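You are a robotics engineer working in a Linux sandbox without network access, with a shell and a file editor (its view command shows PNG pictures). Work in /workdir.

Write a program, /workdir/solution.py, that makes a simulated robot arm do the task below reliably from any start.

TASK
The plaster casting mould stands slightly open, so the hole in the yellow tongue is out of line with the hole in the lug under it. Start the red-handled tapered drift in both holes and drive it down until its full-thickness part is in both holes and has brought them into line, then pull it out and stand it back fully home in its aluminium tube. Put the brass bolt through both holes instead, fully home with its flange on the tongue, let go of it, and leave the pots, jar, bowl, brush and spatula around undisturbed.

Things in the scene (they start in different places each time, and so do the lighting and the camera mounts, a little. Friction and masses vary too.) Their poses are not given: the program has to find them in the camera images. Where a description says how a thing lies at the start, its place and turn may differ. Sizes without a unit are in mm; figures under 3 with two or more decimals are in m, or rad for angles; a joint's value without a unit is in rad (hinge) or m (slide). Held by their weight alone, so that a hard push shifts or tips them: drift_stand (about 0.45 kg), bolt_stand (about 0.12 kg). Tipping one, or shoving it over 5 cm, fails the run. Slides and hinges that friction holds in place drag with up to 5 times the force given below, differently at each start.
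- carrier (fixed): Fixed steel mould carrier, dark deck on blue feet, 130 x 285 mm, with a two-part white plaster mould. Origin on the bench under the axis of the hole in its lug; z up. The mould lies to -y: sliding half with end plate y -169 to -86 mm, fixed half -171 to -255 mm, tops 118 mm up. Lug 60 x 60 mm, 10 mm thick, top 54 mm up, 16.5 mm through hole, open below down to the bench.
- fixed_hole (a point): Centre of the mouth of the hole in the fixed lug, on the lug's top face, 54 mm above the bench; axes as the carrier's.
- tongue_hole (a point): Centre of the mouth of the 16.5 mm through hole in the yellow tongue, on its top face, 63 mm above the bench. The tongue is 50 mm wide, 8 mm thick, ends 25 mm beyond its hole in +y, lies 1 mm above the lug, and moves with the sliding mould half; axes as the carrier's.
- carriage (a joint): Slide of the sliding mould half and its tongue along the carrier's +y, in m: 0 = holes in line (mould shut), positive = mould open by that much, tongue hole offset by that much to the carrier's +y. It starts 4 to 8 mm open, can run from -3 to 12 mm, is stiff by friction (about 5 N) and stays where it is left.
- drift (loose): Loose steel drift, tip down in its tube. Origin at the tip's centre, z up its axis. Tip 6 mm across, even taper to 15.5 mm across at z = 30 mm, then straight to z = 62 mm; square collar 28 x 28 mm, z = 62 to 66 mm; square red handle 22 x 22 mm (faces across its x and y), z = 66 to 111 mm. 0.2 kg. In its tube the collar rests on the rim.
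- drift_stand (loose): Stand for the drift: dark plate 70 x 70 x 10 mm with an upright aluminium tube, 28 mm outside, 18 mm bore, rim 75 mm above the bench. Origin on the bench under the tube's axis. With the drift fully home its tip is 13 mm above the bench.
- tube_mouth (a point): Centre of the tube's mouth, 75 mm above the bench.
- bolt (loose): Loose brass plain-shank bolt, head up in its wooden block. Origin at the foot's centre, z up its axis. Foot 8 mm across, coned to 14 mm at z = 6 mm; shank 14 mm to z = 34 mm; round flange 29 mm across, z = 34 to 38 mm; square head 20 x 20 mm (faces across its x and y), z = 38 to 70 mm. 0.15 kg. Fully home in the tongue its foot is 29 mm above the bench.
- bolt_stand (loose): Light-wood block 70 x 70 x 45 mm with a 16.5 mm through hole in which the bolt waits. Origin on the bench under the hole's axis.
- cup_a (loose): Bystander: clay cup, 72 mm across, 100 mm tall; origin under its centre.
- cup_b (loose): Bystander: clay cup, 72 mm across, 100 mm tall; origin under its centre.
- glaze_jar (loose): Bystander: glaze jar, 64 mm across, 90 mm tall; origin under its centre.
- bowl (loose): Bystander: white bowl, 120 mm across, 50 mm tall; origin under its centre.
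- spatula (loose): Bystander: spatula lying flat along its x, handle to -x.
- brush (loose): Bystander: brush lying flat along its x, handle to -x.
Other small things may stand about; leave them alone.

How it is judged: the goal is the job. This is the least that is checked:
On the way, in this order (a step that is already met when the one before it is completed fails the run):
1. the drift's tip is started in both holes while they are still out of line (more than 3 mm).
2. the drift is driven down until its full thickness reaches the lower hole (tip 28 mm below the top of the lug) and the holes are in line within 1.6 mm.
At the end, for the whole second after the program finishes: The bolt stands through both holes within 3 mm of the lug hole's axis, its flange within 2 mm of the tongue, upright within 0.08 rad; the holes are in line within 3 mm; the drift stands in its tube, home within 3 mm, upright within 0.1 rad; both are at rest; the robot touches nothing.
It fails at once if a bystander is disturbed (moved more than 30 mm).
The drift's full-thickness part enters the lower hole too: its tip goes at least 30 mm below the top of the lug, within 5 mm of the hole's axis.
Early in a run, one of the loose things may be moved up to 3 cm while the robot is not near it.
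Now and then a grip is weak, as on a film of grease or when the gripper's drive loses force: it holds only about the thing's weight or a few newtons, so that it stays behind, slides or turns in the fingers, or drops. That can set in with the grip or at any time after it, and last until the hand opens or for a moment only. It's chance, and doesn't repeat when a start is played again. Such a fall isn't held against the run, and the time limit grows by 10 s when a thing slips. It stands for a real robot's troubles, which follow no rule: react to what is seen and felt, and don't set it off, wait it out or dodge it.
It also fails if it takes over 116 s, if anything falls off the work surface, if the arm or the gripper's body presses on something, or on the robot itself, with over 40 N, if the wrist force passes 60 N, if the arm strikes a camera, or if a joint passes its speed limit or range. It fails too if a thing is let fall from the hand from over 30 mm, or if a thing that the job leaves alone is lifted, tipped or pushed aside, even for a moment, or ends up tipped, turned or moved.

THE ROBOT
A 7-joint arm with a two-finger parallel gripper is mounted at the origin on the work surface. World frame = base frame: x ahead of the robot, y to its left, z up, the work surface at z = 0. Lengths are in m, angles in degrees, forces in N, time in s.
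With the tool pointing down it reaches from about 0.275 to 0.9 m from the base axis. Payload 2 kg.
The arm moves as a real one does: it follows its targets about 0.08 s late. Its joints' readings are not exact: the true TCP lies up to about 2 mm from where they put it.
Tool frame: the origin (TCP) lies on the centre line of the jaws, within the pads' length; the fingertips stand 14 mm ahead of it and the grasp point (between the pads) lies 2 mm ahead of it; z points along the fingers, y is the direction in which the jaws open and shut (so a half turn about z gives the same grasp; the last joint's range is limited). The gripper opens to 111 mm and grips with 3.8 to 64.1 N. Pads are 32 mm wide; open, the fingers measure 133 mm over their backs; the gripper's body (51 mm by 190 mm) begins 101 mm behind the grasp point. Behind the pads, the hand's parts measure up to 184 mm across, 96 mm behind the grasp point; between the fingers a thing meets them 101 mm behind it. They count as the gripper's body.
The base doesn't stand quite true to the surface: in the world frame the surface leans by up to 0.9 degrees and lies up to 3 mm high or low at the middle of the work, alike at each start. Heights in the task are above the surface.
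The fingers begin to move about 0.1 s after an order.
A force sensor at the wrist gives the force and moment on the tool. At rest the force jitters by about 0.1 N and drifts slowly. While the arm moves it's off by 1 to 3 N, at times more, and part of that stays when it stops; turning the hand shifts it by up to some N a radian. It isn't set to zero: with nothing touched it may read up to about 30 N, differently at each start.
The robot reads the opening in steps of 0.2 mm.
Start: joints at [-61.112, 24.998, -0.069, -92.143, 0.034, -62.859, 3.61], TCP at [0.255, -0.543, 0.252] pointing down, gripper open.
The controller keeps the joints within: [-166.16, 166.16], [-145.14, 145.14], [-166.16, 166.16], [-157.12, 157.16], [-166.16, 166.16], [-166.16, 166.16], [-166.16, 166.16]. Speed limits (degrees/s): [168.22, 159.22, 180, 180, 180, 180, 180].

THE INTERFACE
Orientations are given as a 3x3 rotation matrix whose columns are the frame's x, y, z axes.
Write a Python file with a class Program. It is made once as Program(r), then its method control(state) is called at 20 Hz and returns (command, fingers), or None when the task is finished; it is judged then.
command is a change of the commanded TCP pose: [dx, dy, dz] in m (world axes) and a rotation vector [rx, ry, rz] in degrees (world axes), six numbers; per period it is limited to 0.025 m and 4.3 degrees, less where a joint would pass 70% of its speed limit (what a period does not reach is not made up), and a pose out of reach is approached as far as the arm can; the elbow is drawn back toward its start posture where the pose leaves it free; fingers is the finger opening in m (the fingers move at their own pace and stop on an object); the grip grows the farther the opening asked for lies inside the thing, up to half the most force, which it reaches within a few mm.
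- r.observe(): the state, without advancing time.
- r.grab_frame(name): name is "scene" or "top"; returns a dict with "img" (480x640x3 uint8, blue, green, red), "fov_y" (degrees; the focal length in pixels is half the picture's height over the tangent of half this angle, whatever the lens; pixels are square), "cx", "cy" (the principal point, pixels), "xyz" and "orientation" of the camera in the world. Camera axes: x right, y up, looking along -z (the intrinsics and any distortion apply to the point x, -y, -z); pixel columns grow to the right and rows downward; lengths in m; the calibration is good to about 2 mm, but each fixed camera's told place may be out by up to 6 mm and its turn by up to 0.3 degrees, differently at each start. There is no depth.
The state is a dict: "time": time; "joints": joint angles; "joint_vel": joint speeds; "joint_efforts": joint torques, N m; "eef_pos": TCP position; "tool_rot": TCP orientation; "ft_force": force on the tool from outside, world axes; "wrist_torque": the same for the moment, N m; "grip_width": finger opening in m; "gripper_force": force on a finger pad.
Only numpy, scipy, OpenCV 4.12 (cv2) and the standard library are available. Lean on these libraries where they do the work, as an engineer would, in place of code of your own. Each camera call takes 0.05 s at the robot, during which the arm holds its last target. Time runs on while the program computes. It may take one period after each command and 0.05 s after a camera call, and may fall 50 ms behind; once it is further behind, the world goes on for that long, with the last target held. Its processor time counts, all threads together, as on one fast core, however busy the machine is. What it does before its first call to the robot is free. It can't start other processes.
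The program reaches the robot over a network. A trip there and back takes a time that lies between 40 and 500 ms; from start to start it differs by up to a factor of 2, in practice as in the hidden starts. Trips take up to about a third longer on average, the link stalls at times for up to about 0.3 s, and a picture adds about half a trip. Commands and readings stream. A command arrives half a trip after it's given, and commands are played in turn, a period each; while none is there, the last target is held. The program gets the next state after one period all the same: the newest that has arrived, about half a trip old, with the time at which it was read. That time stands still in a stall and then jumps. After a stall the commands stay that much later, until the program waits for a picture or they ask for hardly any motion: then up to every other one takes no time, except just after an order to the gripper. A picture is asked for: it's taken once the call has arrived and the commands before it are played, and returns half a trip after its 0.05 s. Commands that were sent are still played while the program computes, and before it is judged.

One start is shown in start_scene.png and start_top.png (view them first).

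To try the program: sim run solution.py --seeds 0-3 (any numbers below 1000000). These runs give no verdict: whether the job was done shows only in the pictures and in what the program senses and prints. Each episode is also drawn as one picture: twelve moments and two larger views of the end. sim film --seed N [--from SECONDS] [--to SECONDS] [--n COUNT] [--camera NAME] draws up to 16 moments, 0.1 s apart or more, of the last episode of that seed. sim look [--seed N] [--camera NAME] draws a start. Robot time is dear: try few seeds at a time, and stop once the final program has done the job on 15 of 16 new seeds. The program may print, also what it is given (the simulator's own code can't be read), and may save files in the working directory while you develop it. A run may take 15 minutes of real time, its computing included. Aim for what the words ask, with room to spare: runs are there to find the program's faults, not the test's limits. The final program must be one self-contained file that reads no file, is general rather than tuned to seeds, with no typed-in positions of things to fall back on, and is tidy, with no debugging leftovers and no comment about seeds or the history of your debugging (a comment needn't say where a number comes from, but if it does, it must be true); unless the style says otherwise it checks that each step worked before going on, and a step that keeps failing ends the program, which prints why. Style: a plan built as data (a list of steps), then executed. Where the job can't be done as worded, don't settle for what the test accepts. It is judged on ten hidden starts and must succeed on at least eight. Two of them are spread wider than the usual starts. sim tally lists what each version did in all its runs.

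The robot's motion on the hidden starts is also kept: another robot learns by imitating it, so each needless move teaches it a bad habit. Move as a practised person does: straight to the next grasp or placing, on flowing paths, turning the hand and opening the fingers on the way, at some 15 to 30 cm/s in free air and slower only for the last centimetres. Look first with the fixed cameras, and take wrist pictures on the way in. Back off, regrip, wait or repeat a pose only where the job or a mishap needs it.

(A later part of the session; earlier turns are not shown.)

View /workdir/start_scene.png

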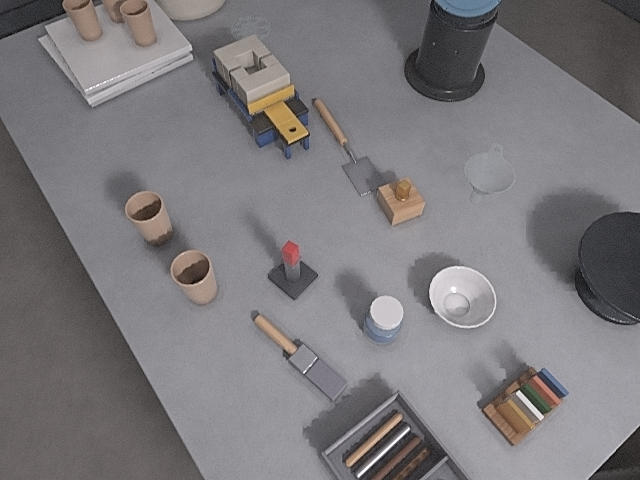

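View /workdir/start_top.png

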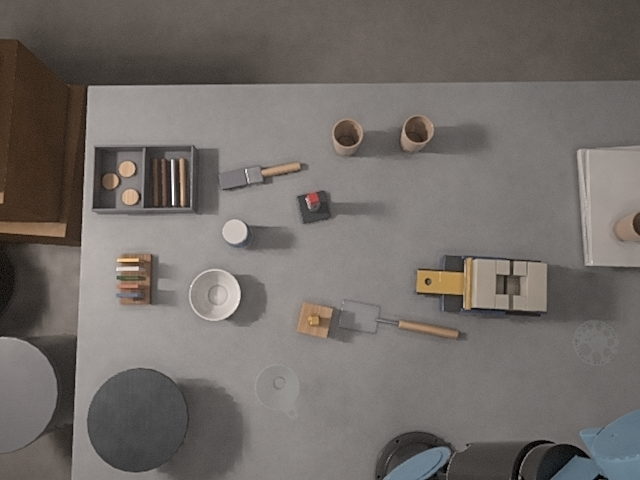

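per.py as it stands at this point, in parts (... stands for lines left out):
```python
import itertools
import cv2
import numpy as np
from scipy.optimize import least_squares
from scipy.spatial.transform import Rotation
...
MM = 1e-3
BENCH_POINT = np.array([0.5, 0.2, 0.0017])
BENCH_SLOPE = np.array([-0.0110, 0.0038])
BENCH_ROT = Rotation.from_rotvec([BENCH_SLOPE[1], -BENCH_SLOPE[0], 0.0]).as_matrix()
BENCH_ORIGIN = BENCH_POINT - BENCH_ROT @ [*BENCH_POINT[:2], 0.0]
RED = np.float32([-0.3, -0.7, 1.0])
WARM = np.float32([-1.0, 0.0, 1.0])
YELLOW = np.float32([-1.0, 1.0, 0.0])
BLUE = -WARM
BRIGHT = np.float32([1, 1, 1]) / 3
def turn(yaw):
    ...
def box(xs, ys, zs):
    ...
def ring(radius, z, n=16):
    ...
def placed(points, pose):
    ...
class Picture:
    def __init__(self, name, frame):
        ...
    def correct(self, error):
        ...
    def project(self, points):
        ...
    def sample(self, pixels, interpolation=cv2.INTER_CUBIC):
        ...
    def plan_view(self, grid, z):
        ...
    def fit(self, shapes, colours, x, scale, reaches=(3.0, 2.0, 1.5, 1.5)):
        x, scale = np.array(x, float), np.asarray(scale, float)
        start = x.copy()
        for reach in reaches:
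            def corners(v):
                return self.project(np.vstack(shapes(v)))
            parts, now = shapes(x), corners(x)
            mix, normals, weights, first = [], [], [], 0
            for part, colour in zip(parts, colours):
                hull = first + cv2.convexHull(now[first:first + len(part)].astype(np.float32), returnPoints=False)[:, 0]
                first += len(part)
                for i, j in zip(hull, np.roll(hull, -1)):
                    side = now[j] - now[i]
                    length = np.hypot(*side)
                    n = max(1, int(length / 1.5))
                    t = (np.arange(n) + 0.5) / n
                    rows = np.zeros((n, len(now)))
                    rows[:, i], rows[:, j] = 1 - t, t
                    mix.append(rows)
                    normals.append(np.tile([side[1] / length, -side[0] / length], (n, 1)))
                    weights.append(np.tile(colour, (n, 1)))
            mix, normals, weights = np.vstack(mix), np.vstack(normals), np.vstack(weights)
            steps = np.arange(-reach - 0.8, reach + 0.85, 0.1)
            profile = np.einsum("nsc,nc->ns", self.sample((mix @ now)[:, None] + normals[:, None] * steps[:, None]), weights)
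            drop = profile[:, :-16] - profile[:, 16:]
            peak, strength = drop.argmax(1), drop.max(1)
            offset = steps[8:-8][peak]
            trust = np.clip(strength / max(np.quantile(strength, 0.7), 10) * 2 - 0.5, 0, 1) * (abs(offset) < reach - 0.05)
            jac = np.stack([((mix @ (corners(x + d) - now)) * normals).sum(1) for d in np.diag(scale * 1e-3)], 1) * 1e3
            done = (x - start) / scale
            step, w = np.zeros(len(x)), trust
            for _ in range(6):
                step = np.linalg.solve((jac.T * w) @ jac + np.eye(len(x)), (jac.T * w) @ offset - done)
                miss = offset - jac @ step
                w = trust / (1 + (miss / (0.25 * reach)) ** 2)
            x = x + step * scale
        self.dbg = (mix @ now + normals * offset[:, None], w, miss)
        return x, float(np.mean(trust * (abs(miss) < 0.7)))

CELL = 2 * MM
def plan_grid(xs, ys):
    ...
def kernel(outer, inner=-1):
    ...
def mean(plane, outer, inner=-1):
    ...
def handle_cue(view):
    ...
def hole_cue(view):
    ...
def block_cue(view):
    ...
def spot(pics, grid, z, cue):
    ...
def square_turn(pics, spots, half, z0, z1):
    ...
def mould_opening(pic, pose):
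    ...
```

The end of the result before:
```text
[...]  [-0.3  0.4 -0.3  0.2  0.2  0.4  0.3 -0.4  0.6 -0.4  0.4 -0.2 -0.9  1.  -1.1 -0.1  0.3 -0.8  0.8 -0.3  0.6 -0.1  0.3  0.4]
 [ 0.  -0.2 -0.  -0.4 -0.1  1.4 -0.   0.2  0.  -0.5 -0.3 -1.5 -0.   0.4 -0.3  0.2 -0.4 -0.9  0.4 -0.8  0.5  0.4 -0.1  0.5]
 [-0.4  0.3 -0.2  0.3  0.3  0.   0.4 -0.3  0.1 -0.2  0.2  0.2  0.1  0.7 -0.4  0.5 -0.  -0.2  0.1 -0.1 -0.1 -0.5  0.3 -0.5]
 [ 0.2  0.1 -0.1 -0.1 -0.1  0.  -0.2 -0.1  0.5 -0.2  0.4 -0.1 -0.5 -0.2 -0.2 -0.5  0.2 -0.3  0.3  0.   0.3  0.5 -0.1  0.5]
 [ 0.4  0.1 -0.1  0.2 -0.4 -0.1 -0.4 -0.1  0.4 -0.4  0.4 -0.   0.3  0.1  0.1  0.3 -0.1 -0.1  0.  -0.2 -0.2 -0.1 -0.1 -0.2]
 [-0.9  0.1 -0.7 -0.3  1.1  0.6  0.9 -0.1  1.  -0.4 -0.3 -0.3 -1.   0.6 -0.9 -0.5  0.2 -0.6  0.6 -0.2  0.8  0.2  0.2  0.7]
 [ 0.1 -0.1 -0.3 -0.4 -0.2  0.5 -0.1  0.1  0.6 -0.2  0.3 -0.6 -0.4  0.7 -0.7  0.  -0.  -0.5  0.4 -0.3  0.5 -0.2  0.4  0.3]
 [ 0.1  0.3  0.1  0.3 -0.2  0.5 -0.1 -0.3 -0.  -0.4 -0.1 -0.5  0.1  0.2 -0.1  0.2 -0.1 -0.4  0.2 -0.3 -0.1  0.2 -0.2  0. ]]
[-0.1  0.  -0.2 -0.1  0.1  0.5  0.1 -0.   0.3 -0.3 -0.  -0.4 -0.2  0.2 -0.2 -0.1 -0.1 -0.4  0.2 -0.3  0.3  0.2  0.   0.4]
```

```bash
cd /workdir; cat > part1.py <<'E'
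"""Line up the mould's holes with the drift, put the drift away and fit the bolt.

The fixed cameras find the things, the hand itself serves as their calibration target, and the
wrist force guards the insertions. The job is the list PLAN at the end of the file.

Everything is worked out in the bench frame: the world frame, tilted and lifted so that z = 0 is
the bench. Lengths are in m, except in outlines, which are written in mm. Angles are in rad.
"""
import itertools
from dataclasses import dataclass
from typing import Callable

import cv2
import numpy as np
from scipy.optimize import least_squares
from scipy.spatial.transform import Rotation

cv2.setNumThreads(1)

MM = 1e-3
PERIOD = 0.05
UP = np.array([0.0, 0.0, 1.0])

# The bench's plane relative to the robot's base, measured by touching it with the fingertips.
BENCH_ORIGIN = np.array([0.0, 0.0, 6.4 * MM])
BENCH_ROT = Rotation.from_rotvec([0.0038, 0.0110, 0.0]).as_matrix()


class Setback(Exception):
    """A step did not work. The plan goes on from the step named `resume`, or repeats the step."""

    def __init__(self, reason, resume=None):
        super().__init__(reason)
        self.resume = resume


# ---------------------------------------------------------------- geometry

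def turn(yaw):
    c, s = np.cos(yaw), np.sin(yaw)
    return np.array([[c, -s, 0.0], [s, c, 0.0], [0.0, 0.0, 1.0]])


def pointing_down(yaw):
    return turn(yaw) @ np.diag([1.0, -1.0, -1.0])


def bearing(vector):
    return np.arctan2(vector[1], vector[0])


def wrap(angle, period=2 * np.pi):
    return (angle + period / 2) % period - period / 2


def at(xy, z):
    return np.array([xy[0], xy[1], z])


def box(xs, ys, zs):
    return np.array(list(itertools.product(xs, ys, zs))) * MM


def ring(radius, z, n=16):
    a = np.linspace(0, 2 * np.pi, n, endpoint=False)
    return np.c_[radius * np.cos(a), radius * np.sin(a), np.full(n, z)] * MM


def placed(points, pose):
    """Points of a thing that stands on the bench at pose = (x, y, yaw)."""
    return points @ turn(pose[2]).T + at(pose, 0.0)


@dataclass(frozen=True)
class Part:
    """The drift or the bolt. Heights on the part count from its lower end."""
    name: str
    width: float        # across the square that is gripped
    shoulder: float     # top of the collar or flange, where the square begins
    length: float
    grip: float         # where the TCP goes
    in_stand: float     # height of the lower end above the bench when home in its stand
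    in_mould: float     # the same when resting on the tongue


DRIFT = Part("drift", 22 * MM, 66 * MM, 111 * MM, 86 * MM, 13 * MM, 1 * MM)
BOLT = Part("bolt", 20 * MM, 38 * MM, 70 * MM, 57 * MM, 11 * MM, 29 * MM)

TONGUE_TOP, LUG_TOP, TUBE_TOP = 63 * MM, 54 * MM, 75 * MM
FINGERTIP = 14 * MM

TONGUE = box((-25, 25), (-60, 25), (55, 63))
TONGUE_HOLE = ring(8.25, 63)
HANDLE = box((-11, 11), (-11, 11), (79, 124))
BLOCK = box((-35, 35), (-35, 35), (0, 45))
HAND_PANEL = box((25,), (-89, 89), (-205, -112.5))   # blue side of the gripper's body, tool frame

# Weights on (blue, green, red) that make a colour stand out.
RED = np.float32([-0.3, -0.7, 1.0])
WARM = np.float32([-1.0, 0.0, 1.0])
YELLOW = np.float32([-1.0, 1.0, 0.0])
BRIGHT = np.float32([1, 1, 1]) / 3
BRIGHT_YELLOW = np.float32([-0.5, 0.75, 0.25])
BLUE = -WARM


# ---------------------------------------------------------------- pictures

class Picture:
    """One frame and its camera, whose told pose can be corrected."""

    def __init__(self, name, frame):
        self.name = name
        self.img = frame["img"].astype(np.float32)
        self.focal = self.img.shape[0] / 2 / np.tan(np.radians(frame["fov_y"] / 2))
        self.centre = np.array([frame["cx"], frame["cy"]])
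        self.told_pos = BENCH_ROT.T @ (np.asarray(frame["xyz"]) - BENCH_ORIGIN)
        self.told_rot = BENCH_ROT.T @ np.asarray(frame["orientation"])
        self.correct(np.zeros(6))

    def correct(self, error):
        self.pos = self.told_pos + error[:3]
        self.rot = cv2.Rodrigues(np.array(error[3:]))[0] @ self.told_rot

    def project(self, points):
        q = (points - self.pos) @ self.rot
        return self.centre + self.focal * q[..., :2] * [-1, 1] / q[..., 2:]

    def sample(self, pixels):
        return cv2.remap(self.img, pixels.astype(np.float32), None, cv2.INTER_CUBIC,
                         borderMode=cv2.BORDER_REPLICATE)

    def plan_view(self, grid, z):
        """The picture as seen from straight above, for things at height z."""
        return self.sample(self.project(np.dstack([grid, np.full(grid.shape[:2], z)])))

    def fit(self, shapes, colours, start, spread, reaches=(3.0, 2.0, 1.5, 1.5)):
        """Fit the outlines of the convex point sets shapes(x), each of its colour, to the edges.

        x may stray from `start` by about `spread`; each round looks for edges within its reach,
        in pixels. Returns x and the share of the outline that lies on edges.
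        """
        start, spread = np.array(start, float), np.array(spread, float)
        x = start

        def corners(v):
            return self.project(np.vstack(shapes(v)))

        for reach in reaches:
            now = corners(x)
            mix, normals, weights = outline(now, [len(s) for s in shapes(x)], colours)
            offset, trust = self.edges(mix @ now, normals, weights, reach)
            jac = np.stack([((mix @ (corners(x + d) - now)) * normals).sum(1)
                            for d in np.diag(spread * 1e-3)], 1) * 1e3
            weight = trust
            for _ in range(6):
                step = np.linalg.solve((jac.T * weight) @ jac + np.eye(len(x)),
                                       (jac.T * weight) @ offset - (x - start) / spread)
                miss = offset - jac @ step
                weight = trust / (1 + (4 * miss / reach) ** 2)
            x = x + step * spread
        return x, float(np.mean(trust * (abs(miss) < 0.7)))

    def edges(self, pixels, normals, colours, reach):
        """Where each colour falls off most steeply along its normal, and how far to trust that."""
        steps = np.arange(-reach - 0.8, reach + 0.85, 0.1)
        samples = self.sample(pixels[:, None] + normals[:, None] * steps[:, None])
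        profile = np.einsum("nsc,nc->ns", samples, colours)
        drop = profile[:, :-16] - profile[:, 16:]
        offset, strength = steps[8:-8][drop.argmax(1)], drop.max(1)
        trust = np.clip(2 * strength / max(np.quantile(strength, 0.7), 10) - 0.5, 0, 1)
        inside = ((pixels > 2) & (pixels < np.array(self.img.shape[1::-1]) - 3)).all(1)
        return offset, trust * inside * (abs(offset) < reach - 0.05)


def outline(corners, counts, colours):
    """Points along each shape's hull, as mixes of the corners, with outward normals and colours."""
    mix, normals, weights = [], [], []
    for first, count, colour in zip(np.cumsum([0, *counts]), counts, colours):
        own = corners[first:first + count].astype(np.float32)
        hull = first + cv2.convexHull(own, returnPoints=False)[:, 0]
        for i, j in zip(hull, np.roll(hull, -1)):
            side = corners[j] - corners[i]
            length = np.hypot(*side)
            n = max(1, int(length / 1.5))
            rows = np.zeros((n, len(corners)))
            rows[:, j] = (np.arange(n) + 0.5) / n
            rows[:, i] = 1 - rows[:, j]
            mix.append(rows)
            normals += [[side[1] / length, -side[0] / length]] * n
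            weights += [colour] * n
    return np.vstack(mix), np.array(normals), np.array(weights)


# ---------------------------------------------------------------- finding things

CELL = 2 * MM


def plan_grid(low, high):
    return np.dstack(np.meshgrid(np.arange(low[0], high[0], CELL), np.arange(low[1], high[1], CELL),
                                 indexing="ij"))


WORK_AREA = plan_grid((0.2, -0.35), (0.86, 0.63))


def annulus(outer, inner=-1):
    n = int(outer * MM / CELL)
    r = np.hypot(*np.mgrid[-n:n + 1, -n:n + 1]) * CELL / MM
    return ((r <= outer) & (r > inner)).astype(np.uint8)


def mean_within(plane, outer, inner=-1):
    kernel = annulus(outer, inner)
    return cv2.filter2D(plane, -1, kernel.astype(np.float32) / kernel.sum())


def handle_cue(view):
    """A small red patch with nothing warm-coloured around it."""
    red = np.maximum(view @ np.float32([0.3, -1.6, 1.0]), 0)
    return mean_within(red, 11) - mean_within(np.maximum(view @ WARM, 0), 45, 32)


def hole_cue(view):
    """A spot that is yellow all round but not in the middle."""
    yellow = view @ YELLOW
    return cv2.erode(yellow, annulus(20, 15)) - mean_within(yellow, 5)


def block_cue(view):
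    """An unbroken wood-coloured patch of the block's size."""
    warm = np.clip(view @ WARM, 0, 50)
    return (mean_within(warm, 33) + 0.5 * cv2.erode(warm, annulus(30, 22))
            - 1.5 * mean_within(warm, 62, 52))


def spot(pics, grid, z, cue):
    """Rough place, per picture, of the best match to a cue on which the pictures agree."""
    maps = [cue(pic.plan_view(grid, z)) for pic in pics]
    joint = np.min([cv2.dilate(m, annulus(14)) for m in maps], 0) + 0.2 * maps[0]
    near = np.linalg.norm(grid - grid.reshape(-1, 2)[joint.argmax()], axis=2) < 22 * MM
    return [grid[near][m[near].argmax()] for m in maps]


def fit_tongue(pic, xy):
    yaws = np.radians(np.arange(0, 360, 3))
    strip = box((-20, 0, 20), (-30, -45, -60, -72), (63,))
    strips = np.array([placed(strip, [*xy, yaw]) for yaw in yaws])
    yaw = yaws[(pic.sample(pic.project(strips)) @ YELLOW).mean(1).argmax()]
    return pic.fit(lambda v: [placed(TONGUE, v), placed(TONGUE_HOLE, v)],
                   [BRIGHT_YELLOW, -BRIGHT], [*xy, yaw], [0.01, 0.01, 0.3])


def fit_square(pic, xy, shape, colour):
    fits = [pic.fit(lambda v: [placed(shape, v)], [colour], [*xy, yaw], [0.01, 0.01, 0.5], (5, 3, 2, 1.5))
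            for yaw in (-0.5, 0.0, 0.5)]
    return max(fits, key=lambda fit: fit[1])


@dataclass(frozen=True)
class Landmark:
    z: float            # height at which it shows
    cue: Callable
    fit: Callable


LANDMARKS = {
    "tongue": Landmark(TONGUE_TOP, hole_cue, fit_tongue),
    "drift": Landmark(105 * MM, handle_cue, lambda pic, xy: fit_square(pic, xy, HANDLE, RED)),
    "bolt": Landmark(35 * MM, block_cue, lambda pic, xy: fit_square(pic, xy, BLOCK, WARM)),
}


def square_turn(pics, spots, part, base):
    """Turn, modulo a quarter, at which the edges of an upright part's square show most strongly."""
    half, z0, z1 = part.width / 2, base + part.shoulder, base + part.length
    yaws = np.radians(np.arange(-45, 45, 3.0))
    t = np.linspace(-0.7, 0.7, 5)
    rim = np.c_[np.full(5, half), t * half, np.full(5, z1)]
    post = np.c_[np.full(5, half), np.full(5, half), (z0 + z1) / 2 + t * (z1 - z0) / 2]
    turns = np.array([[turn(yaw + k * np.pi / 2).T for k in range(4)] for yaw in yaws])
    total = np.zeros(len(yaws))
    for pic, xy in zip(pics, spots):
        lines = pic.project(np.concatenate([rim @ turns, post @ turns], 1) + at(xy, 0.0))
        along = lines[:, :, -1] - lines[:, :, 0]
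        length = np.linalg.norm(along, axis=2)
        normal = (along[..., ::-1] * [1, -1] / length[..., None])[:, :, None]
        nearness = (post[0] @ turns)[..., :2] @ (pic.pos[:2] - xy[:2])
        length[:, 4:] *= nearness > nearness.min(1, keepdims=True)   # the far post is hidden
        scores = []
        for shift in itertools.product((-0.7, 0, 0.7), repeat=2):
            a, b = (pic.sample((lines + shift + s * normal).reshape(-1, 5, 2)) for s in (-0.7, 0.7))
            contrast = np.linalg.norm(np.median(a - b, 1), axis=1).reshape(length.shape)
            scores.append((np.sqrt(contrast) * length).sum(1) / length.sum(1))
        total += np.max(scores, 0)
    return yaws[total.argmax()]


def mould_opening(pic, tongue_pose):
    """How far the mould is open, from the far edges of its halves (76 mm apart when shut)."""
    ys = np.arange(-275, -160, 0.25)
    xs = np.r_[-48:-27:4, 28:49:4]
    points = box(xs, ys, (118,)).reshape(len(xs), len(ys), 3)
    line = (pic.sample(pic.project(placed(points, tongue_pose))) @ BRIGHT).mean(0)
    rise, ys = line[8:] - line[:-8], ys[4:-4]
    fixed, sliding = (ys[m][rise[m].argmax()] for m in (abs(ys + 252) < 8, abs(ys + 169) < 6))
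    return (sliding - fixed - 76) * MM


class Survey:
    """Places of the landmarks and errors of both cameras, adjusted together to all sightings."""

    CAMERAS = ("top", "scene")
    CAMERA_SPREAD = np.tile([3.5 * MM] * 3 + [0.003] * 3, 2)
    HEIGHT_SPREAD = 0.8 * MM
    PIXEL_SPREAD = 0.25

    def __init__(self, pics):
        self.sightings = []     # (picture, landmark's name or None, point, pixel)
        self.errors = dict.fromkeys(self.CAMERAS, np.zeros(6))
        self.places, self.poses = {}, {}
        for name, mark in LANDMARKS.items():
            fits = [mark.fit(pic, xy) for pic, xy in zip(pics, spot(pics, WORK_AREA, mark.z, mark.cue))]
            if min(share for _, share in fits) < 0.3:
                raise Setback(f"cannot make out the {name}")
            self.poses[name] = [pose for pose, _ in fits]
            self.places[name] = fits[0][0][:2]
            for pic, pose in zip(pics, self.poses[name]):
                self.sightings.append((pic, name, mark.z * UP, pic.project(at(pose, mark.z))))
        self.carrier_yaw = self.poses["tongue"][0][2]
        self.opening = np.clip(mould_opening(pics[0], self.poses["tongue"][0]), 4 * MM, 8 * MM)
        self.turns = {part.name: square_turn(pics, self.poses[part.name], part, part.in_stand)
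                      for part in (DRIFT, BOLT)}
        if self.adjust() > 1.0:
            raise Setback("the two cameras disagree")

    def adjust(self):
        """Returns the largest miss, in pixels."""
        def take(x):
            self.errors = dict(zip(self.CAMERAS, x[:12].reshape(2, 6)))
            self.places = dict(zip(self.places, x[13:].reshape(-1, 2)))

        def misses(x):
            take(x)
            out = [x[:12] / self.CAMERA_SPREAD, x[12:13] / self.HEIGHT_SPREAD]
            for pic, name, point, pixel in self.sightings:
                pic.correct(self.errors[pic.name])
                where = point + at(self.places[name], x[12]) if name else point
                out.append((pic.project(where) - pixel) / self.PIXEL_SPREAD)
            return np.concatenate(out)

        start = np.concatenate([*self.errors.values(), [0.0], *self.places.values()])
        best = least_squares(misses, start, x_scale=MM, loss="soft_l1", f_scale=2.5, ftol=1e-3).x
        return abs(misses(best)[13:]).max() * self.PIXEL_SPREAD

    def sight_hand(self, pic, pos, rot):
        """Calibrate on the hand's blue side, which is at a known pose. False if it is not seen."""
        pic.correct(self.errors[pic.name])
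        side = np.sign((pic.pos - pos) @ rot[:, 0])
        panel = (HAND_PANEL * [side, 1, 1]) @ rot.T + pos
        shift, share = pic.fit(lambda v: [panel + pic.rot @ v], [BLUE], np.zeros(3),
                               [0.01, 0.01, 0.003], (9, 5, 3, 2, 1.5))
        if share < 0.4:
            return False
        middle = panel.mean(0)
        self.sightings.append((pic, None, middle, pic.project(middle + pic.rot @ shift)))
        self.adjust()
        return True
E
cat > part2.py <<'E'


# ---------------------------------------------------------------- the arm

FAST, BRISK, NEAR, SLOW = 0.30, 0.18, 0.06, 0.009      # m/s
TURN_RATE = 1.0                                        # rad/s
OPEN = 50 * MM
SQUEEZE = 4 * MM


class Arm:
    """Keeps the commanded pose. Its moves are generators that yield one command per period."""

    def __init__(self, state):
        self.sense(state)
        self.pos, self.rot, self.width = self.tcp, self.tool_rot, self.opening
        self.tare()

    def sense(self, state):
        self.time = state["time"]
        self.tcp = BENCH_ROT.T @ (np.asarray(state["eef_pos"]) - BENCH_ORIGIN)
        self.tool_rot = BENCH_ROT.T @ np.asarray(state["tool_rot"])
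        self.raw_force = BENCH_ROT.T @ np.asarray(state["ft_force"])
        self.opening = state["grip_width"]
        self.pad_force = state["gripper_force"]

    def tare(self):
        self.bias = self.raw_force

    @property
    def force(self):
        return self.raw_force - self.bias

    @property
    def yaw(self):
        return bearing(self.rot[:, 0])

    def command(self, step):
        self.pos = self.pos + step[:3]
        self.rot = Rotation.from_rotvec(step[3:]).as_matrix() @ self.rot
        return np.r_[BENCH_ROT @ step[:3], np.degrees(BENCH_ROT @ step[3:])], self.width

    def wait(self, seconds, until=lambda: False):
        for _ in range(round(seconds / PERIOD)):
            if until():
                return True
            yield self.command(np.zeros(6))
        return until()

    def move(self, *legs, ease=0.45, until=lambda: False, give=None):
        """Flow through legs of (place, speed) or (place, speed, orientation), rounding the corners.

        `give` supplies an extra step for each period. Returns True if `until` cut the move short.
        """
        pos, rot, steps = self.pos, self.rot, []
        for place, speed, *rest in legs:
            goal = rest[0] if rest else rot
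            swing = Rotation.from_matrix(goal @ rot.T).as_rotvec()
            seconds = max(np.linalg.norm(place - pos) / speed, np.linalg.norm(swing) / TURN_RATE)
            n = max(1, round(seconds / PERIOD))
            steps += [np.r_[place - pos, swing] / n] * n
            pos, rot = place, goal
        window = np.hanning(round(ease / PERIOD) + 2)[1:-1]
        for step in np.array([np.convolve(axis, window / window.sum()) for axis in np.transpose(steps)]).T:
            if until():
                return True
            yield self.command(step + np.r_[give(), 0, 0, 0] if give else step)
        return False
E
cat > ex3.py <<'E'
exec(open('part1.py').read()+open('part2.py').read())
import pickle,glob
class Program:
    def __init__(s,r): s.r=r; s.arm=Arm(r.observe()); s.g=s.run(); s.log=[]; s.pics=[]; s.tag=''
    def control(s,st):
        s.arm.sense(st); a=s.arm; s.log.append((s.tag,a.time,a.tcp,a.pos,a.force,a.opening,a.pad_force,st['wrist_torque'],a.width))
        c=next(s.g,None)
        if c is None: pickle.dump((s.log,s.pics),open('data/ex3_%d.pkl'%len(glob.glob('data/ex3*')),'wb'))
        return c
    def snap(s,n='scene'):
        f=s.r.grab_frame(n); s.arm.sense(s.r.observe()); s.pics.append((s.tag,n,f,s.arm.tcp,s.arm.tool_rot)); return Picture(n,f)
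    def look(s):
        yield from s.arm.wait(.1); p=s.snap(); print(s.tag,s.arm.time,s.sv.sight_hand(p,s.arm.tcp,s.arm.tool_rot),{k:(v*1e3).round(1).tolist() for k,v in s.sv.places.items()},((s.arm.tcp-s.arm.pos)*1e3).round(1)); s.arm.tare()
    def run(s):
        a=s.arm; pics=[s.snap('top'),s.snap()]; sv=s.sv=Survey(pics); print(sv.opening,sv.turns,sv.places)
        cam=pics[1].pos; D=sv.places['drift']; v=bearing(cam[:2]-D); yaw=v+wrap(sv.turns['drift']-v,np.pi/2)
        a.width=OPEN; s.tag='hover'
        yield from a.move((at(D-.02*turn(v)[:2,0],.165),FAST,pointing_down(yaw)))
        yield from s.look(); D=sv.places['drift']
        s.tag='down'
        yield from a.move((at(D,.150),BRISK),(at(D,.099),.1)); yield from a.wait(.5); a.tare()
        s.tag='close'
        for w in (21,20,19,18,16,19):
            a.width=w*MM; yield from a.wait(1)
        s.tag='carry'
        H=sv.places['tongue']; y=turn(sv.carrier_yaw)[:2,1]; v=bearing(cam[:2]-H); off=wrap(yaw-v); R=pointing_down(v+np.sign(off)*np.clip(abs(off),.45,.75))
        yield from a.move((at(D,.201),BRISK),(at(H-.002*y,.201),FAST,R),(at(H-.002*y,.159),BRISK))
        yield from s.look(); H=sv.places['tongue']; L=H-sv.opening*y; g=.086
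        s.tag='ins'
        stop=lambda:a.force[2]>35
        r=yield from a.move((at(H-.002*y,g+.065),NEAR),(at(L+.0026*y,g+.055),SLOW),(at(L+.0026*y,g+.046),SLOW),(at(L,g+.024),.012),(at(L,g+.012),.02),until=stop)
        yield from a.wait(1); yield from s.look()
        s.tag='out'
        yield from a.move((at(L,g+.04),NEAR),(at(L,g+.073),BRISK)); yield from s.look()
        s.tag='press'
        yield from a.move((at(L-.02*y,g+.066),NEAR)); yield from a.move((at(L-.02*y,g+.057),.004),until=lambda:a.force[2]>30); yield from a.wait(.6)
        yield from a.move((at(L-.02*y,g+.073),NEAR)); yield from s.look()
        s.tag='back'
        yield from a.move((at(L,.201),BRISK),(at(D,.201),FAST,pointing_down(yaw)),(at(D,g+.087),BRISK)); yield from s.look()
        s.tag='stow'
        yield from a.move((at(D,g+.025),NEAR),(at(D,g+.011),SLOW),until=lambda:a.force[2]>4); yield from a.wait(.8)
        a.width=OPEN; yield from a.wait(.4); s.tag='up'
        B=sv.places['bolt']; v=bearing(cam[:2]-B); yaw=v+wrap(sv.turns['bolt']-v,np.pi/2)
        yield from a.move((at(D,.175),BRISK),(at(B-.02*turn(v)[:2,0],.16),FAST,pointing_down(yaw))); yield from s.look(); B=sv.places['bolt']
        s.tag='bolt'
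        yield from a.move((at(B,.12),BRISK),(at(B,.068),.1)); a.width=.017; yield from a.wait(.7); g=.057
        yield from a.move((at(B,g+.14),BRISK),(at(L,g+.14),FAST,R),(at(L,g+.073),BRISK)); yield from s.look()
        s.tag='bins'
        yield from a.move((at(L,g+.065),NEAR),(at(L,g+.047),.012),(at(L,g+.033),.03),(at(L,g+.027),.006),until=lambda:a.force[2]>8); yield from a.wait(.8)
        a.width=OPEN; yield from a.wait(.4); yield from a.move((at(L,.16),BRISK)); yield from s.look()
E
cat > showlog.py <<'E'
import pickle,sys,numpy as np
log,pics=pickle.load(open(sys.argv[1],'rb')); n=int(sys.argv[2])
np.set_printoptions(suppress=True,linewidth=200)
for l in log[::n]:
    if any(t in l[0] for t in sys.argv[3:]) or len(sys.argv)==3: print(l[0][:12],'%.2f'%l[1],(l[2]*1e3).round(1),((l[3]-l[2])*1e3).round(1),'F',l[4].round(1),'w %.1f/%.1f %.1fN'%(l[5]*1e3,l[8]*1e3,l[6]))
E
sim run ex3.py --seeds 0; python3 showlog.py data/ex3_0.pkl 4 close ins out press stow bolt
```

```text
seed 0: ran (49.4 s, 0.24 s of it while the program computed)
  peaks (forces smoothed over 0.04 s; joint_speed as a share of its limit): {'wrist_N': 50.81, 'joint_speed': 0.29}
  printed:
    0.00775 {'drift': np.float64(0.05235987755982989), 'bolt': np.float64(-0.20943951023931956)} {'tongue': array([0.43774426, 0.10971096]), 'drift': array([0.5581168 , 0.20374995]), 'bolt': array([0.55284913, 0.38099002])}
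    hover 5.0083 True {'tongue': [440.4, 112.1], 'drift': [560.6, 206.0], 'bolt': [555.4, 383.2]} [-0.1 -1.7  0.6]
    carry 15.0333 True {'tongue': [440.5, 112.1], 'drift': [560.7, 206.0], 'bolt': [555.4, 383.1]} [ 0.  -0.4  0.6]
    ins 21.8417 True {'tongue': [441.0, 112.3], 'drift': [561.1, 206.2], 'bolt': [555.9, 383.2]} [1.5 0.1 0.7]
    out 23.65 True {'tongue': [441.1, 112.3], 'drift': [561.1, 206.1], 'bolt': [555.8, 382.9]} [-0.7 -0.6 -0. ]
    press 28.3083 True {'tongue': [441.1, 112.3], 'drift': [561.1, 206.1], 'bolt': [555.8, 382.9]} [-0.1  0.1  0.6]
    back 30.475 True {'tongue': [441.1, 112.3], 'drift': [561.0, 206.3], 'bolt': [555.6, 383.2]} [-0.5 -0.3  0.9]
    up 36.725 True {'tongue': [440.6, 111.5], 'drift': [560.7, 205.2], 'bolt': [555.6, 381.7]} [ 1.  -1.   1.1]
    bolt 41.8 True {'tongue': [440.6, 111.6], 'drift': [560.6, 205.3], 'bolt': [555.7, 381.8]} [-0.1  0.2  1. ]
    bins 47.9167 True {'tongue': [440.7, 111.6], 'drift': [560.7, 205.3], 'bolt': [555.7, 381.7]} [-0.3  0.  -0.2]
seed 0 drawn, picture: /workdir/pics/film_15_0.png
1 run
close 6.84 [560.9 205.7 100.2] [-0.3  0.4 -1.2] F [-0.1  0.1  0.1] w 50.1/21.0 0.0N
close 7.00 [560.6 206.   99.8] [-0.   0.1 -0.8] F [-0.1  0.3  0.1] w 50.1/21.0 0.0N
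close 7.21 [560.5 206.   99.4] [ 0.1  0.1 -0.4] F [-0.2  0.1  0.1] w 40.3/21.0 0.0N
close 7.42 [560.5 206.   99.4] [ 0.1  0.1 -0.4] F [-0.1  0.2 -0.3] w 21.9/21.0 32.0N
close 7.57 [560.5 206.   99.4] [ 0.1  0.1 -0.4] F [-0.2  0.2  0.4] w 21.9/21.0 32.0N
close 7.83 [560.5 206.   99.4] [ 0.1  0.1 -0.4] F [-0.5  0.3  0.6] w 21.9/20.0 32.0N
close 8.04 [560.6 206.   99.4] [ 0.   0.1 -0.4] F [-0.8  0.3  0.9] w 21.9/20.0 32.0N
close 8.23 [560.6 206.   99.4] [ 0.   0.1 -0.4] F [-0.6  0.2  1.2] w 21.9/20.0 32.0N
close 8.43 [560.7 206.   99.4] [-0.1  0.1 -0.4] F [-0.7  0.   1.3] w 21.9/20.0 32.0N
close 8.62 [560.7 206.   99.4] [-0.1  0.1 -0.4] F [-0.7 -0.2  1.5] w 21.9/20.0 32.0N
close 8.78 [560.8 206.   99.4] [-0.2  0.1 -0.4] F [-0.4 -0.2  1.5] w 21.9/19.0 32.0N
close 9.03 [560.8 206.   99.4] [-0.2  0.1 -0.4] F [-0.1 -0.1  1.3] w 21.9/19.0 32.0N
close 9.22 [560.8 206.   99.4] [-0.2  0.1 -0.4] F [ 0.1 -0.2  0.9] w 21.9/19.0 32.0N
close 9.44 [560.8 206.   99.5] [-0.2  0.1 -0.5] F [ 0.4 -0.1  1. ] w 21.9/19.0 32.0N
close 9.62 [560.8 206.   99.4] [-0.1  0.  -0.4] F [ 0.7 -0.1  0.9] w 21.9/19.0 32.0N
close 9.82 [560.7 206.   99.5] [-0.1  0.  -0.5] F [ 0.7 -0.   0.8] w 21.9/18.0 32.0N
close 10.03 [560.7 206.   99.5] [-0.   0.  -0.5] F [ 0.7 -0.   1. ] w 21.9/18.0 32.0N
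close 10.22 [560.7 206.   99.5] [-0.   0.  -0.5] F [ 0.7 -0.   1.2] w 21.9/18.0 32.0N
close 10.40 [560.6 206.   99.4] [-0.   0.  -0.4] F [0.7 0.1 1.5] w 21.9/18.0 32.0N
close 10.57 [560.6 206.   99.4] [-0.   0.  -0.4] F [0.7 0.1 1.5] w 21.9/18.0 32.0N
close 10.82 [560.6 206.   99.5] [-0.   0.  -0.5] F [0.7 0.3 1.7] w 21.9/16.0 32.0N
close 11.02 [560.6 206.   99.5] [-0.   0.  -0.5] F [0.8 0.3 1.8] w 21.9/16.0 32.0N
close 11.23 [560.6 206.   99.4] [-0.   0.  -0.4] F [0.9 0.5 2.1] w 21.9/16.0 32.0N
close 11.43 [560.6 206.   99.5] [-0.   0.  -0.5] F [0.9 0.4 2.3] w 21.9/16.0 32.0N
close 11.63 [560.6 206.   99.5] [-0.   0.  -0.5] F [0.8 0.4 2.6] w 21.9/16.0 32.0N
close 11.83 [560.6 206.   99.5] [-0.   0.  -0.5] F [0.9 0.6 2.5] w 21.9/19.0 32.0N
close 12.01 [560.7 206.   99.5] [-0.   0.  -0.5] F [1.  0.5 2.6] w 21.9/19.0 32.0N
close 12.22 [560.6 206.   99.5] [ 0.   0.1 -0.5] F [0.7 0.8 2.9] w 21.9/19.0 32.0N
close 12.43 [560.6 206.   99.4] [ 0.   0.1 -0.4] F [0.7 0.7 3.2] w 21.9/19.0 32.0N
close 12.60 [560.6 205.9  99.5] [ 0.   0.1 -0.5] F [1.  0.6 3.4] w 21.9/19.0 32.1N
ins 15.18 [439.6 110.1 159.7] [-0.1  0.3 -2.6] F [-0.1  0.1  0.1] w 21.9/19.0 32.0N
ins 15.36 [439.6 110.1 159.7] [-0.1  0.  -8.4] F [-0.  -0.1 -0.1] w 21.9/19.0 32.0N
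ins 15.61 [439.8 110.6 159.6] [ -0.6  -0.9 -10.8] F [ 0.1 -0.1  0.1] w 21.9/19.0 32.0N
ins 15.82 [439.7 110.4 154.2] [-0.8 -1.1 -7.1] F [ 0.1  0.2 -0.2] w 21.9/19.0 32.0N
ins 16.02 [439.  109.7 149.4] [-0.3 -1.  -4. ] F [-0.1  0.2 -0.2] w 21.9/19.0 32.0N
ins 16.25 [439.1 109.3 148.1] [-0.7 -1.  -4.5] F [0.1 0.  0.1] w 21.9/19.0 32.0N
ins 16.40 [438.8 108.9 146.6] [-0.6 -1.1 -4.8] F [-0.5 -0.1  0.1] w 21.9/19.0 32.0N
ins 16.61 [438.5 108.4 144.7] [-0.4 -0.8 -4.6] F [ 0.2  0.2 -0.2] w 21.9/19.0 32.0N
ins 16.84 [438.5 108.  142.8] [-0.5 -0.4 -4.5] F [0.8 0.7 0.2] w 21.9/19.0 32.0N
ins 17.04 [438.7 107.9 141.1] [-0.6 -0.3 -4.6] F [1.1 1.2 1.1] w 21.9/19.0 32.1N
ins 17.18 [438.8 107.9 139.9] [-0.7 -0.4 -5.2] F [1.5 2.2 1.1] w 21.9/19.0 32.1N
ins 17.45 [438.9 108.  137.5] [-0.9 -0.5 -4.6] F [2.6 3.2 1.6] w 21.9/19.0 32.1N
ins 17.57 [439.  108.1 136.4] [-1.  -0.7 -5.6] F [3.  4.1 1.6] w 21.9/19.0 32.1N
ins 17.83 [439.3 108.3 134.1] [-1.4 -1.1 -5.7] F [3.4 5.  2.2] w 21.9/19.0 32.1N
ins 17.98 [439.4 108.4 132.7] [-1.7 -1.5 -6.7] F [3.4 5.3 2.6] w 21.9/19.0 32.1N
ins 18.22 [439.8 108.3 130.4] [-2.1 -1.6 -6.8] F [3.3 5.  7. ] w 21.9/19.0 32.1N
ins 18.38 [439.7 108.  128.6] [-2.2 -1.6 -7.3] F [3.6 5.2 7.4] w 21.9/19.0 32.1N
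ins 18.59 [439.5 107.7 126. ] [-2.2 -1.5 -7.1] F [3.4 5.  7.6] w 21.9/19.0 32.1N
ins 18.84 [439.4 107.4 123.3] [-2.1 -1.4 -6.8] F [3.3 4.8 7.1] w 21.9/19.0 32.1N
ins 19.04 [439.2 107.1 120.9] [-2.1 -1.4 -6.7] F [3.6 3.9 7.5] w 21.9/19.0 32.1N
ins 19.18 [439.1 106.9 119.2] [-2.1 -1.4 -7.4] F [3.6 3.6 5.7] w 21.9/19.0 32.1N
ins 19.43 [438.9 106.5 116.2] [-2.  -1.2 -7.3] F [4.2 3.1 5.3] w 21.9/19.0 32.1N
ins 19.63 [438.7 106.2 113.7] [-1.8 -1.  -8.7] F [4.7 2.8 6. ] w 21.9/19.0 32.1N
ins 19.84 [438.5 105.8 111. ] [ -1.6  -0.6 -10. ] F [4.6 1.6 5.9] w 21.9/19.0 32.1N
ins 20.02 [438.3 105.5 107.6] [-1.5 -0.3 -9.3] F [5.1 1.9 4.5] w 21.9/19.0 32.1N
ins 20.23 [438.3 105.4 103.4] [-1.5 -0.2 -5.4] F [4.8 2.5 4. ] w 21.9/19.0 32.1N
ins 20.42 [438.4 105.4 100.1] [-1.5 -0.1 -2.1] F [5.3 3.3 4.1] w 21.9/19.0 32.1N
ins 20.58 [438.4 105.4  98.8] [-1.5 -0.1 -0.8] F [5.6 3.  4. ] w 21.9/19.0 32.1N
ins 20.84 [438.4 105.4  98.7] [-1.5 -0.2 -0.7] F [5.9 2.  4.2] w 21.9/19.0 32.1N
ins 21.04 [438.4 105.4  98.7] [-1.5 -0.1 -0.7] F [5.7 2.9 3.7] w 21.9/19.0 32.1N
ins 21.25 [438.4 105.3  98.7] [-1.5 -0.1 -0.7] F [5.8 3.5 3.1] w 21.9/19.0 32.1N
out 21.99 [438.3 105.3  98.7] [-1.5 -0.1  0.3] F [ 0.  -0.1 -0.1] w 21.9/19.0 32.1N
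out 22.15 [438.3 105.3  98.7] [-1.5 -0.1  8.7] F [-0.2  0.1 -0.1] w 21.9/19.0 32.1N
out 22.33 [438.3 105.3  98.7] [-1.5 -0.  21.6] F [ 0.1  0.5 -1.7] w 21.9/19.0 32.1N
out 22.60 [438.2 105.3 100.1] [-1.3 -0.1 42. ] F [ 2.  -0.3 -8.6] w 21.9/19.0 32.1N
out 22.77 [438.2 105.4 108.4] [-1.3 -0.1 49.7] F [ 1.3 -0.8 -6.7] w 21.9/19.0 32.1N
out 22.98 [437.3 105.2 123.5] [-0.4  0.  35.5] F [-1.2 -1.2 -5.6] w 21.9/19.0 32.1N
press 23.85 [436.5 104.8 159.1] [-0.6 -1.3 -0.8] F [0.1 0.3 0.1] w 21.9/19.0 32.0N
press 24.06 [436.6 104.8 159.2] [-5.  -9.6 -4.1] F [ 0.1  0.2 -0. ] w 21.9/19.0 32.0N
press 24.06 [436.6 104.8 159.2] [ -8.6 -16.4  -6.8] F [ 0.1  0.2 -0. ] w 21.9/19.0 32.0N
press 24.43 [435.1 102.7 157.5] [ -7.5 -15.2  -5.5] F [-0.1 -0.2  0.5] w 21.9/19.0 32.0N
press 24.67 [431.9  96.2 155.3] [-4.3 -8.7 -3.6] F [-0.4  0.9  0.4] w 21.9/19.0 32.0N
press 24.87 [427.8  87.7 152.8] [-0.2 -0.2 -1.8] F [-0.   0.1 -0. ] w 21.9/19.0 32.0N
press 25.07 [427.8  87.1 152.5] [-0.2  0.4 -2.3] F [0.3 0.4 0.2] w 21.9/19.0 32.0N
press 25.21 [427.9  87.2 152.4] [-0.3  0.4 -3. ] F [0.2 0.4 0.3] w 21.9/19.0 32.0N
press 25.43 [427.8  87.1 151.7] [-0.2  0.4 -3.1] F [ 0.2  0.4 -0. ] w 21.9/19.0 32.0N
press 25.67 [427.6  87.2 150.2] [ 0.   0.4 -2.4] F [0.1 0.3 0.4] w 21.9/19.0 32.0N
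press 25.78 [427.6  87.5 149.7] [ 0.   0.1 -2.7] F [0.2 0.5 0.5] w 21.9/19.0 32.0N
press 26.02 [427.6  87.5 149.2] [-0. -0. -3.] F [-1.2  0.2 11.4] w 21.9/19.0 32.1N
press 26.27 [427.7  87.6 149.1] [-0.1 -0.  -3.7] F [-2.7  0.1 20.6] w 21.9/19.0 32.1N
press 26.46 [427.9  87.5 148.9] [-0.3  0.1 -4.3] F [-4.4  0.9 30.9] w 21.9/19.0 32.1N
press 26.67 [428.   87.5 148.8] [-0.4  0.1 -4.2] F [-5.9  1.  41.3] w 21.9/19.0 32.1N
press 26.87 [428.2  87.4 148.6] [-0.6  0.1 -4. ] F [-7.5  0.5 49.8] w 21.9/19.0 32.2N
press 26.92 [428.3  87.4 148.5] [-0.7  0.1 -3.9] F [-5.9  0.6 49.7] w 21.9/19.0 32.1N
press 27.27 [428.6  87.4 148.4] [-1.   0.1 -1.7] F [-7.4  0.6 53.1] w 21.9/19.0 32.2N
press 27.43 [428.6  87.4 148.4] [-1.   0.1  6.8] F [-7.2  0.5 53. ] w 21.9/19.0 32.2N
press 27.64 [428.5  87.4 148.5] [-0.9  0.1 10.4] F [-6.2  0.6 42.3] w 21.9/19.0 32.1N
stow 30.67 [560.3 205.8 173.9] [ 0.3  0.2 -3.1] F [-0.  -0.   0.2] w 21.9/19.0 32.0N
stow 30.84 [560.6 205.9 174.1] [ -0.    0.1 -12.9] F [0.1 0.1 0.2] w 21.9/19.0 32.0N
stow 31.03 [561.1 206.2 173.5] [ -0.5  -0.2 -24.1] F [-0.3 -0.2  0.1] w 21.9/19.0 32.0N
stow 31.29 [561.  206.1 162.8] [ -0.3  -0.1 -25.2] F [-0.4  0.8 -0.4] w 21.9/19.0 32.0N
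stow 31.45 [560.5 205.9 152.6] [  0.1   0.1 -26.9] F [-0.6 -0.1  0.5] w 21.9/19.0 32.0N
stow 31.68 [560.6 206.  139.2] [  0.    0.1 -24.4] F [0.1 0.4 0.1] w 21.9/19.0 32.0N
stow 31.82 [560.6 205.9 131.4] [ -0.    0.1 -21.7] F [0.5 0.2 0.4] w 21.9/19.0 32.0N
stow 32.08 [560.5 205.9 116.5] [ 0.1  0.1 -8.6] F [ 0.1  0.3 -0.1] w 21.9/19.0 32.0N
stow 32.28 [560.8 206.  113.4] [-0.2  0.  -7.4] F [-0.6 -0.1  0.3] w 21.9/19.0 32.0N
stow 32.49 [560.6 206.  109.4] [ 0.  -0.  -5.2] F [-0.1  0.5  0. ] w 21.9/19.0 32.0N
stow 32.68 [560.7 206.  107.8] [-0.1  0.1 -5.4] F [-0.2 -0.2  0.4] w 21.9/19.0 32.0N
stow 32.85 [560.7 206.  106.3] [-0.   0.1 -5.7] F [-0.5 -0.2  0.2] w 21.9/19.0 32.0N
stow 33.09 [560.6 205.9 104. ] [ 0.   0.1 -5.2] F [-0.1  0.3  0.4] w 21.9/19.0 32.0N
stow 33.30 [560.6 206.  102.1] [ 0.   0.1 -4.8] F [0.1 0.2 0.2] w 21.9/19.0 32.0N
stow 33.42 [560.6 205.9 101.1] [ 0.   0.1 -4.1] F [-0.  -0.1  0.2] w 21.9/19.0 32.0N
stow 33.65 [560.6 205.9  99.3] [ 0.   0.1 -2.3] F [-2.7  0.9 15.4] w 21.9/19.0 32.0N
stow 33.88 [560.8 205.9  99.3] [-0.2  0.1 -2.3] F [-4.7  0.3 21.2] w 21.9/19.0 32.0N
stow 34.08 [560.8 205.9  99.3] [-0.2  0.1 -2.3] F [-5.6  0.2 23.3] w 21.9/19.0 32.0N
stow 34.25 [560.8 205.9  99.3] [-0.2  0.1 -2.3] F [-5.8  0.  24. ] w 21.9/19.0 32.0N
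stow 34.39 [560.8 206.   99.3] [-0.2  0.1 -2.3] F [-6.2  0.  24.8] w 21.9/50.0 32.0N
stow 34.69 [560.8 205.9  99.3] [-0.2  0.1 -2.3] F [-6.5 -0.1 25.9] w 21.9/50.0 32.0N
bolt 36.80 [540.7 370.  161.1] [-0.8  1.4 -1.9] F [-0.   0.1  0.2] w 50.1/50.0 0.0N
bolt 37.10 [540.1 370.4 160.9] [  6.2   5.3 -17.7] F [ 0.2 -0.1  0.3] w 50.1/50.0 0.0N
bolt 37.27 [539.7 371.2 160.7] [ 14.9   9.9 -44.9] F [ 0.1 -0.3  0.8] w 50.1/50.0 0.0N
bolt 37.48 [544.5 375.6 148.4] [ 11.1   6.1 -54.4] F [-0.7 -0.6  0.3] w 50.1/50.0 0.0N
bolt 37.67 [553.2 380.3 117.9] [  2.4   1.5 -43. ] F [ 0.4 -0.2  0.1] w 50.1/50.0 0.0N
bolt 37.90 [555.8 381.6  93.6] [ -0.2   0.1 -25.5] F [-0.6 -0.5  1.5] w 50.1/50.0 0.0N
bolt 38.10 [555.4 381.7  76. ] [ 0.2  0.  -8. ] F [ 0.3 -0.2  0.7] w 50.1/17.0 0.0N
bolt 38.31 [555.4 381.5  68.3] [ 0.2  0.2 -0.3] F [ 0.3  0.1 -0.2] w 50.1/17.0 0.0N
bolt 38.49 [555.6 381.6  68. ] [ 0.   0.1 -0. ] F [0.3 0.2 0.3] w 34.3/17.0 0.0N
bolt 38.65 [555.5 381.6  67.9] [0.1 0.2 0.3] F [ 0.3  0.2 -1.2] w 19.8/17.0 32.0N
bolt 38.81 [555.4 381.5  68. ] [ 0.3  0.2 12.2] F [ 0.2  0.2 -1.3] w 19.8/17.0 32.1N
bolt 39.02 [555.6 381.7  68.3] [ 0.1  0.1 45.7] F [ 0.4  0.3 -1.2] w 19.8/17.0 32.1N
bolt 39.30 [554.3 380.8  73. ] [ 1.3  1.  77.9] F [-0.3 -0.1 -2.8] w 19.8/17.0 32.0N
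bolt 39.50 [555.2 381.4 103.9] [-1.5 -4.1 80.9] F [-0.9  0.2 -2. ] w 19.8/17.0 32.1N
bolt 39.69 [556.1 381.9 141.6] [-18.3 -41.9  55.3] F [ 1.3  0.2 -1.3] w 19.8/17.0 32.0N
bolt 39.90 [555.4 380.8 178.6] [-41.3 -95.8  18.4] F [ 1.1  0.9 -0.3] w 19.8/17.0 32.1N
bolt 40.04 [549.7 368.3 194.4] [ -59.4 -138.6    2.6] F [-0.   2.5 -0.8] w 19.8/17.0 32.1N
bolt 40.25 [526.2 315.4 198.3] [ -59.6 -141.1   -1.3] F [-1.1  0.3 -0. ] w 19.8/17.0 32.1N
bolt 40.49 [497.7 247.8 198.9] [ -52.9 -124.2   -5. ] F [ 2.1 -0.9 -1.3] w 19.8/17.0 32.0N
bolt 40.67 [475.9 197.1 198.7] [-38.9 -91.6 -30.6] F [ 1.  -2.4 -2.3] w 19.8/17.0 32.1N
bolt 40.91 [449.2 134.1 197.9] [-12.3 -28.9 -61. ] F [ 1.  -1.5 -1.3] w 19.8/17.0 32.0N
bolt 41.09 [438.7 106.  184. ] [ -1.8  -0.7 -54. ] F [ 0.4 -2.2  0.4] w 19.8/17.0 32.0N
bins 41.89 [436.8 105.4 131. ] [ 0.  -0.1 -1.3] F [-0.2  0.2 -0.1] w 19.8/17.0 32.1N
bins 42.10 [436.9 105.3 131. ] [ 0. -0. -6.] F [ 0.   0.  -0.2] w 19.8/17.0 32.0N
bins 42.25 [436.8 105.2 130.6] [  0.1   0.1 -10.4] F [ 0.3 -0.  -0.1] w 19.8/17.0 32.1N
bins 42.42 [437.8 105.5 128.6] [ -0.9  -0.2 -10.8] F [ 0.2 -0.   0.3] w 19.8/17.0 32.1N
bins 42.69 [436.7 105.1 120.4] [ 0.2  0.1 -5. ] F [ 0.4  0.3 -0.1] w 19.8/17.0 32.0N
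bins 42.86 [437.  105.2 118.8] [-0.1  0.1 -5.8] F [0.2 0.4 0.1] w 19.8/17.0 32.0N
bins 43.09 [436.9 105.2 116.1] [-0.   0.  -5.5] F [ 0.1 -0.1  0.2] w 19.8/17.0 32.0N
bins 43.23 [437.2 105.2 114.4] [-0.3  0.1 -6.2] F [ 0.7 -0.1  0.8] w 19.8/17.0 32.1N
bins 43.49 [437.6 105.2 111.4] [-0.7  0.1 -5.6] F [ 2.2 -0.5  0.4] w 19.8/17.0 32.1N
bins 43.69 [437.6 105.2 109. ] [-0.7  0.1 -6.8] F [ 3.1 -1.   0.8] w 19.8/17.0 32.1N
bins 43.87 [437.6 105.2 106.9] [ -0.7   0.1 -10.6] F [ 3.6 -1.6  1. ] w 19.8/17.0 32.1N
bins 44.03 [437.6 105.1 104.4] [ -0.7   0.2 -13.5] F [ 4.4 -2.8  1.6] w 19.8/17.0 32.1N
bins 44.27 [437.6 104.8 100. ] [ -0.7   0.4 -11.2] F [ 4.8 -3.4  1.4] w 19.8/17.0 32.1N
bins 44.51 [437.6 104.8  92.9] [-0.7  0.5 -5.3] F [ 5.7 -3.3  1.3] w 19.8/17.0 32.1N
bins 44.68 [437.6 104.8  89.8] [-0.7  0.5 -3.4] F [ 5.5 -4.2  1.7] w 19.8/17.0 32.1N
bins 44.90 [437.6 104.7  88.6] [-0.7  0.6 -3.4] F [ 5.  -3.1  1.6] w 19.8/17.0 32.1N
bins 45.10 [437.6 104.7  87.4] [-0.7  0.6 -3.2] F [ 5.  -3.4  1.3] w 19.8/17.0 32.1N
bins 45.28 [437.6 104.7  86.3] [-0.7  0.6 -2.3] F [ 5.1 -3.2  1.4] w 19.8/17.0 32.1N
bins 45.49 [437.6 104.7  85.7] [-0.8  0.6 -1.7] F [ 3.3 -2.4 18.7] w 19.8/17.0 32.1N
bins 45.67 [437.6 104.7  85.7] [-0.7  0.6 -1.7] F [ 1.6 -2.1 25.5] w 19.8/17.0 32.1N
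bins 45.89 [437.6 104.7  85.7] [-0.8  0.6 -1.7] F [ 1.8 -2.2 24.6] w 19.8/17.0 32.1N
bins 46.10 [437.6 104.7  85.7] [-0.8  0.6 -1.7] F [ 1.5 -2.1 24.9] w 19.8/17.0 32.1N
bins 46.30 [437.6 104.7  85.7] [-0.8  0.6 -1.7] F [ 1.7 -2.1 24.8] w 19.8/50.0 32.1N
bins 46.50 [437.6 104.7  85.7] [-0.8  0.6 -1.7] F [ 1.2 -2.2 25.2] w 19.8/50.0 32.1N
bins 46.69 [435.1 104.8  84. ] [1.8 0.5 6.9] F [-0.2  0.1  1.3] w 46.4/50.0 0.0N
bins 46.91 [435.1 104.9  83.7] [ 1.8  0.3 38.3] F [0.1 0.2 1.4] w 50.1/50.0 0.0N
bins 47.10 [435.7 105.3  87.2] [ 1.2 -0.1 65.9] F [0.  0.4 1. ] w 50.1/50.0 0.0N
bins 47.23 [435.2 104.7 101.5] [ 1.7  0.5 58.5] F [ 0.5  0.5 -0.2] w 50.1/50.0 0.0N
```

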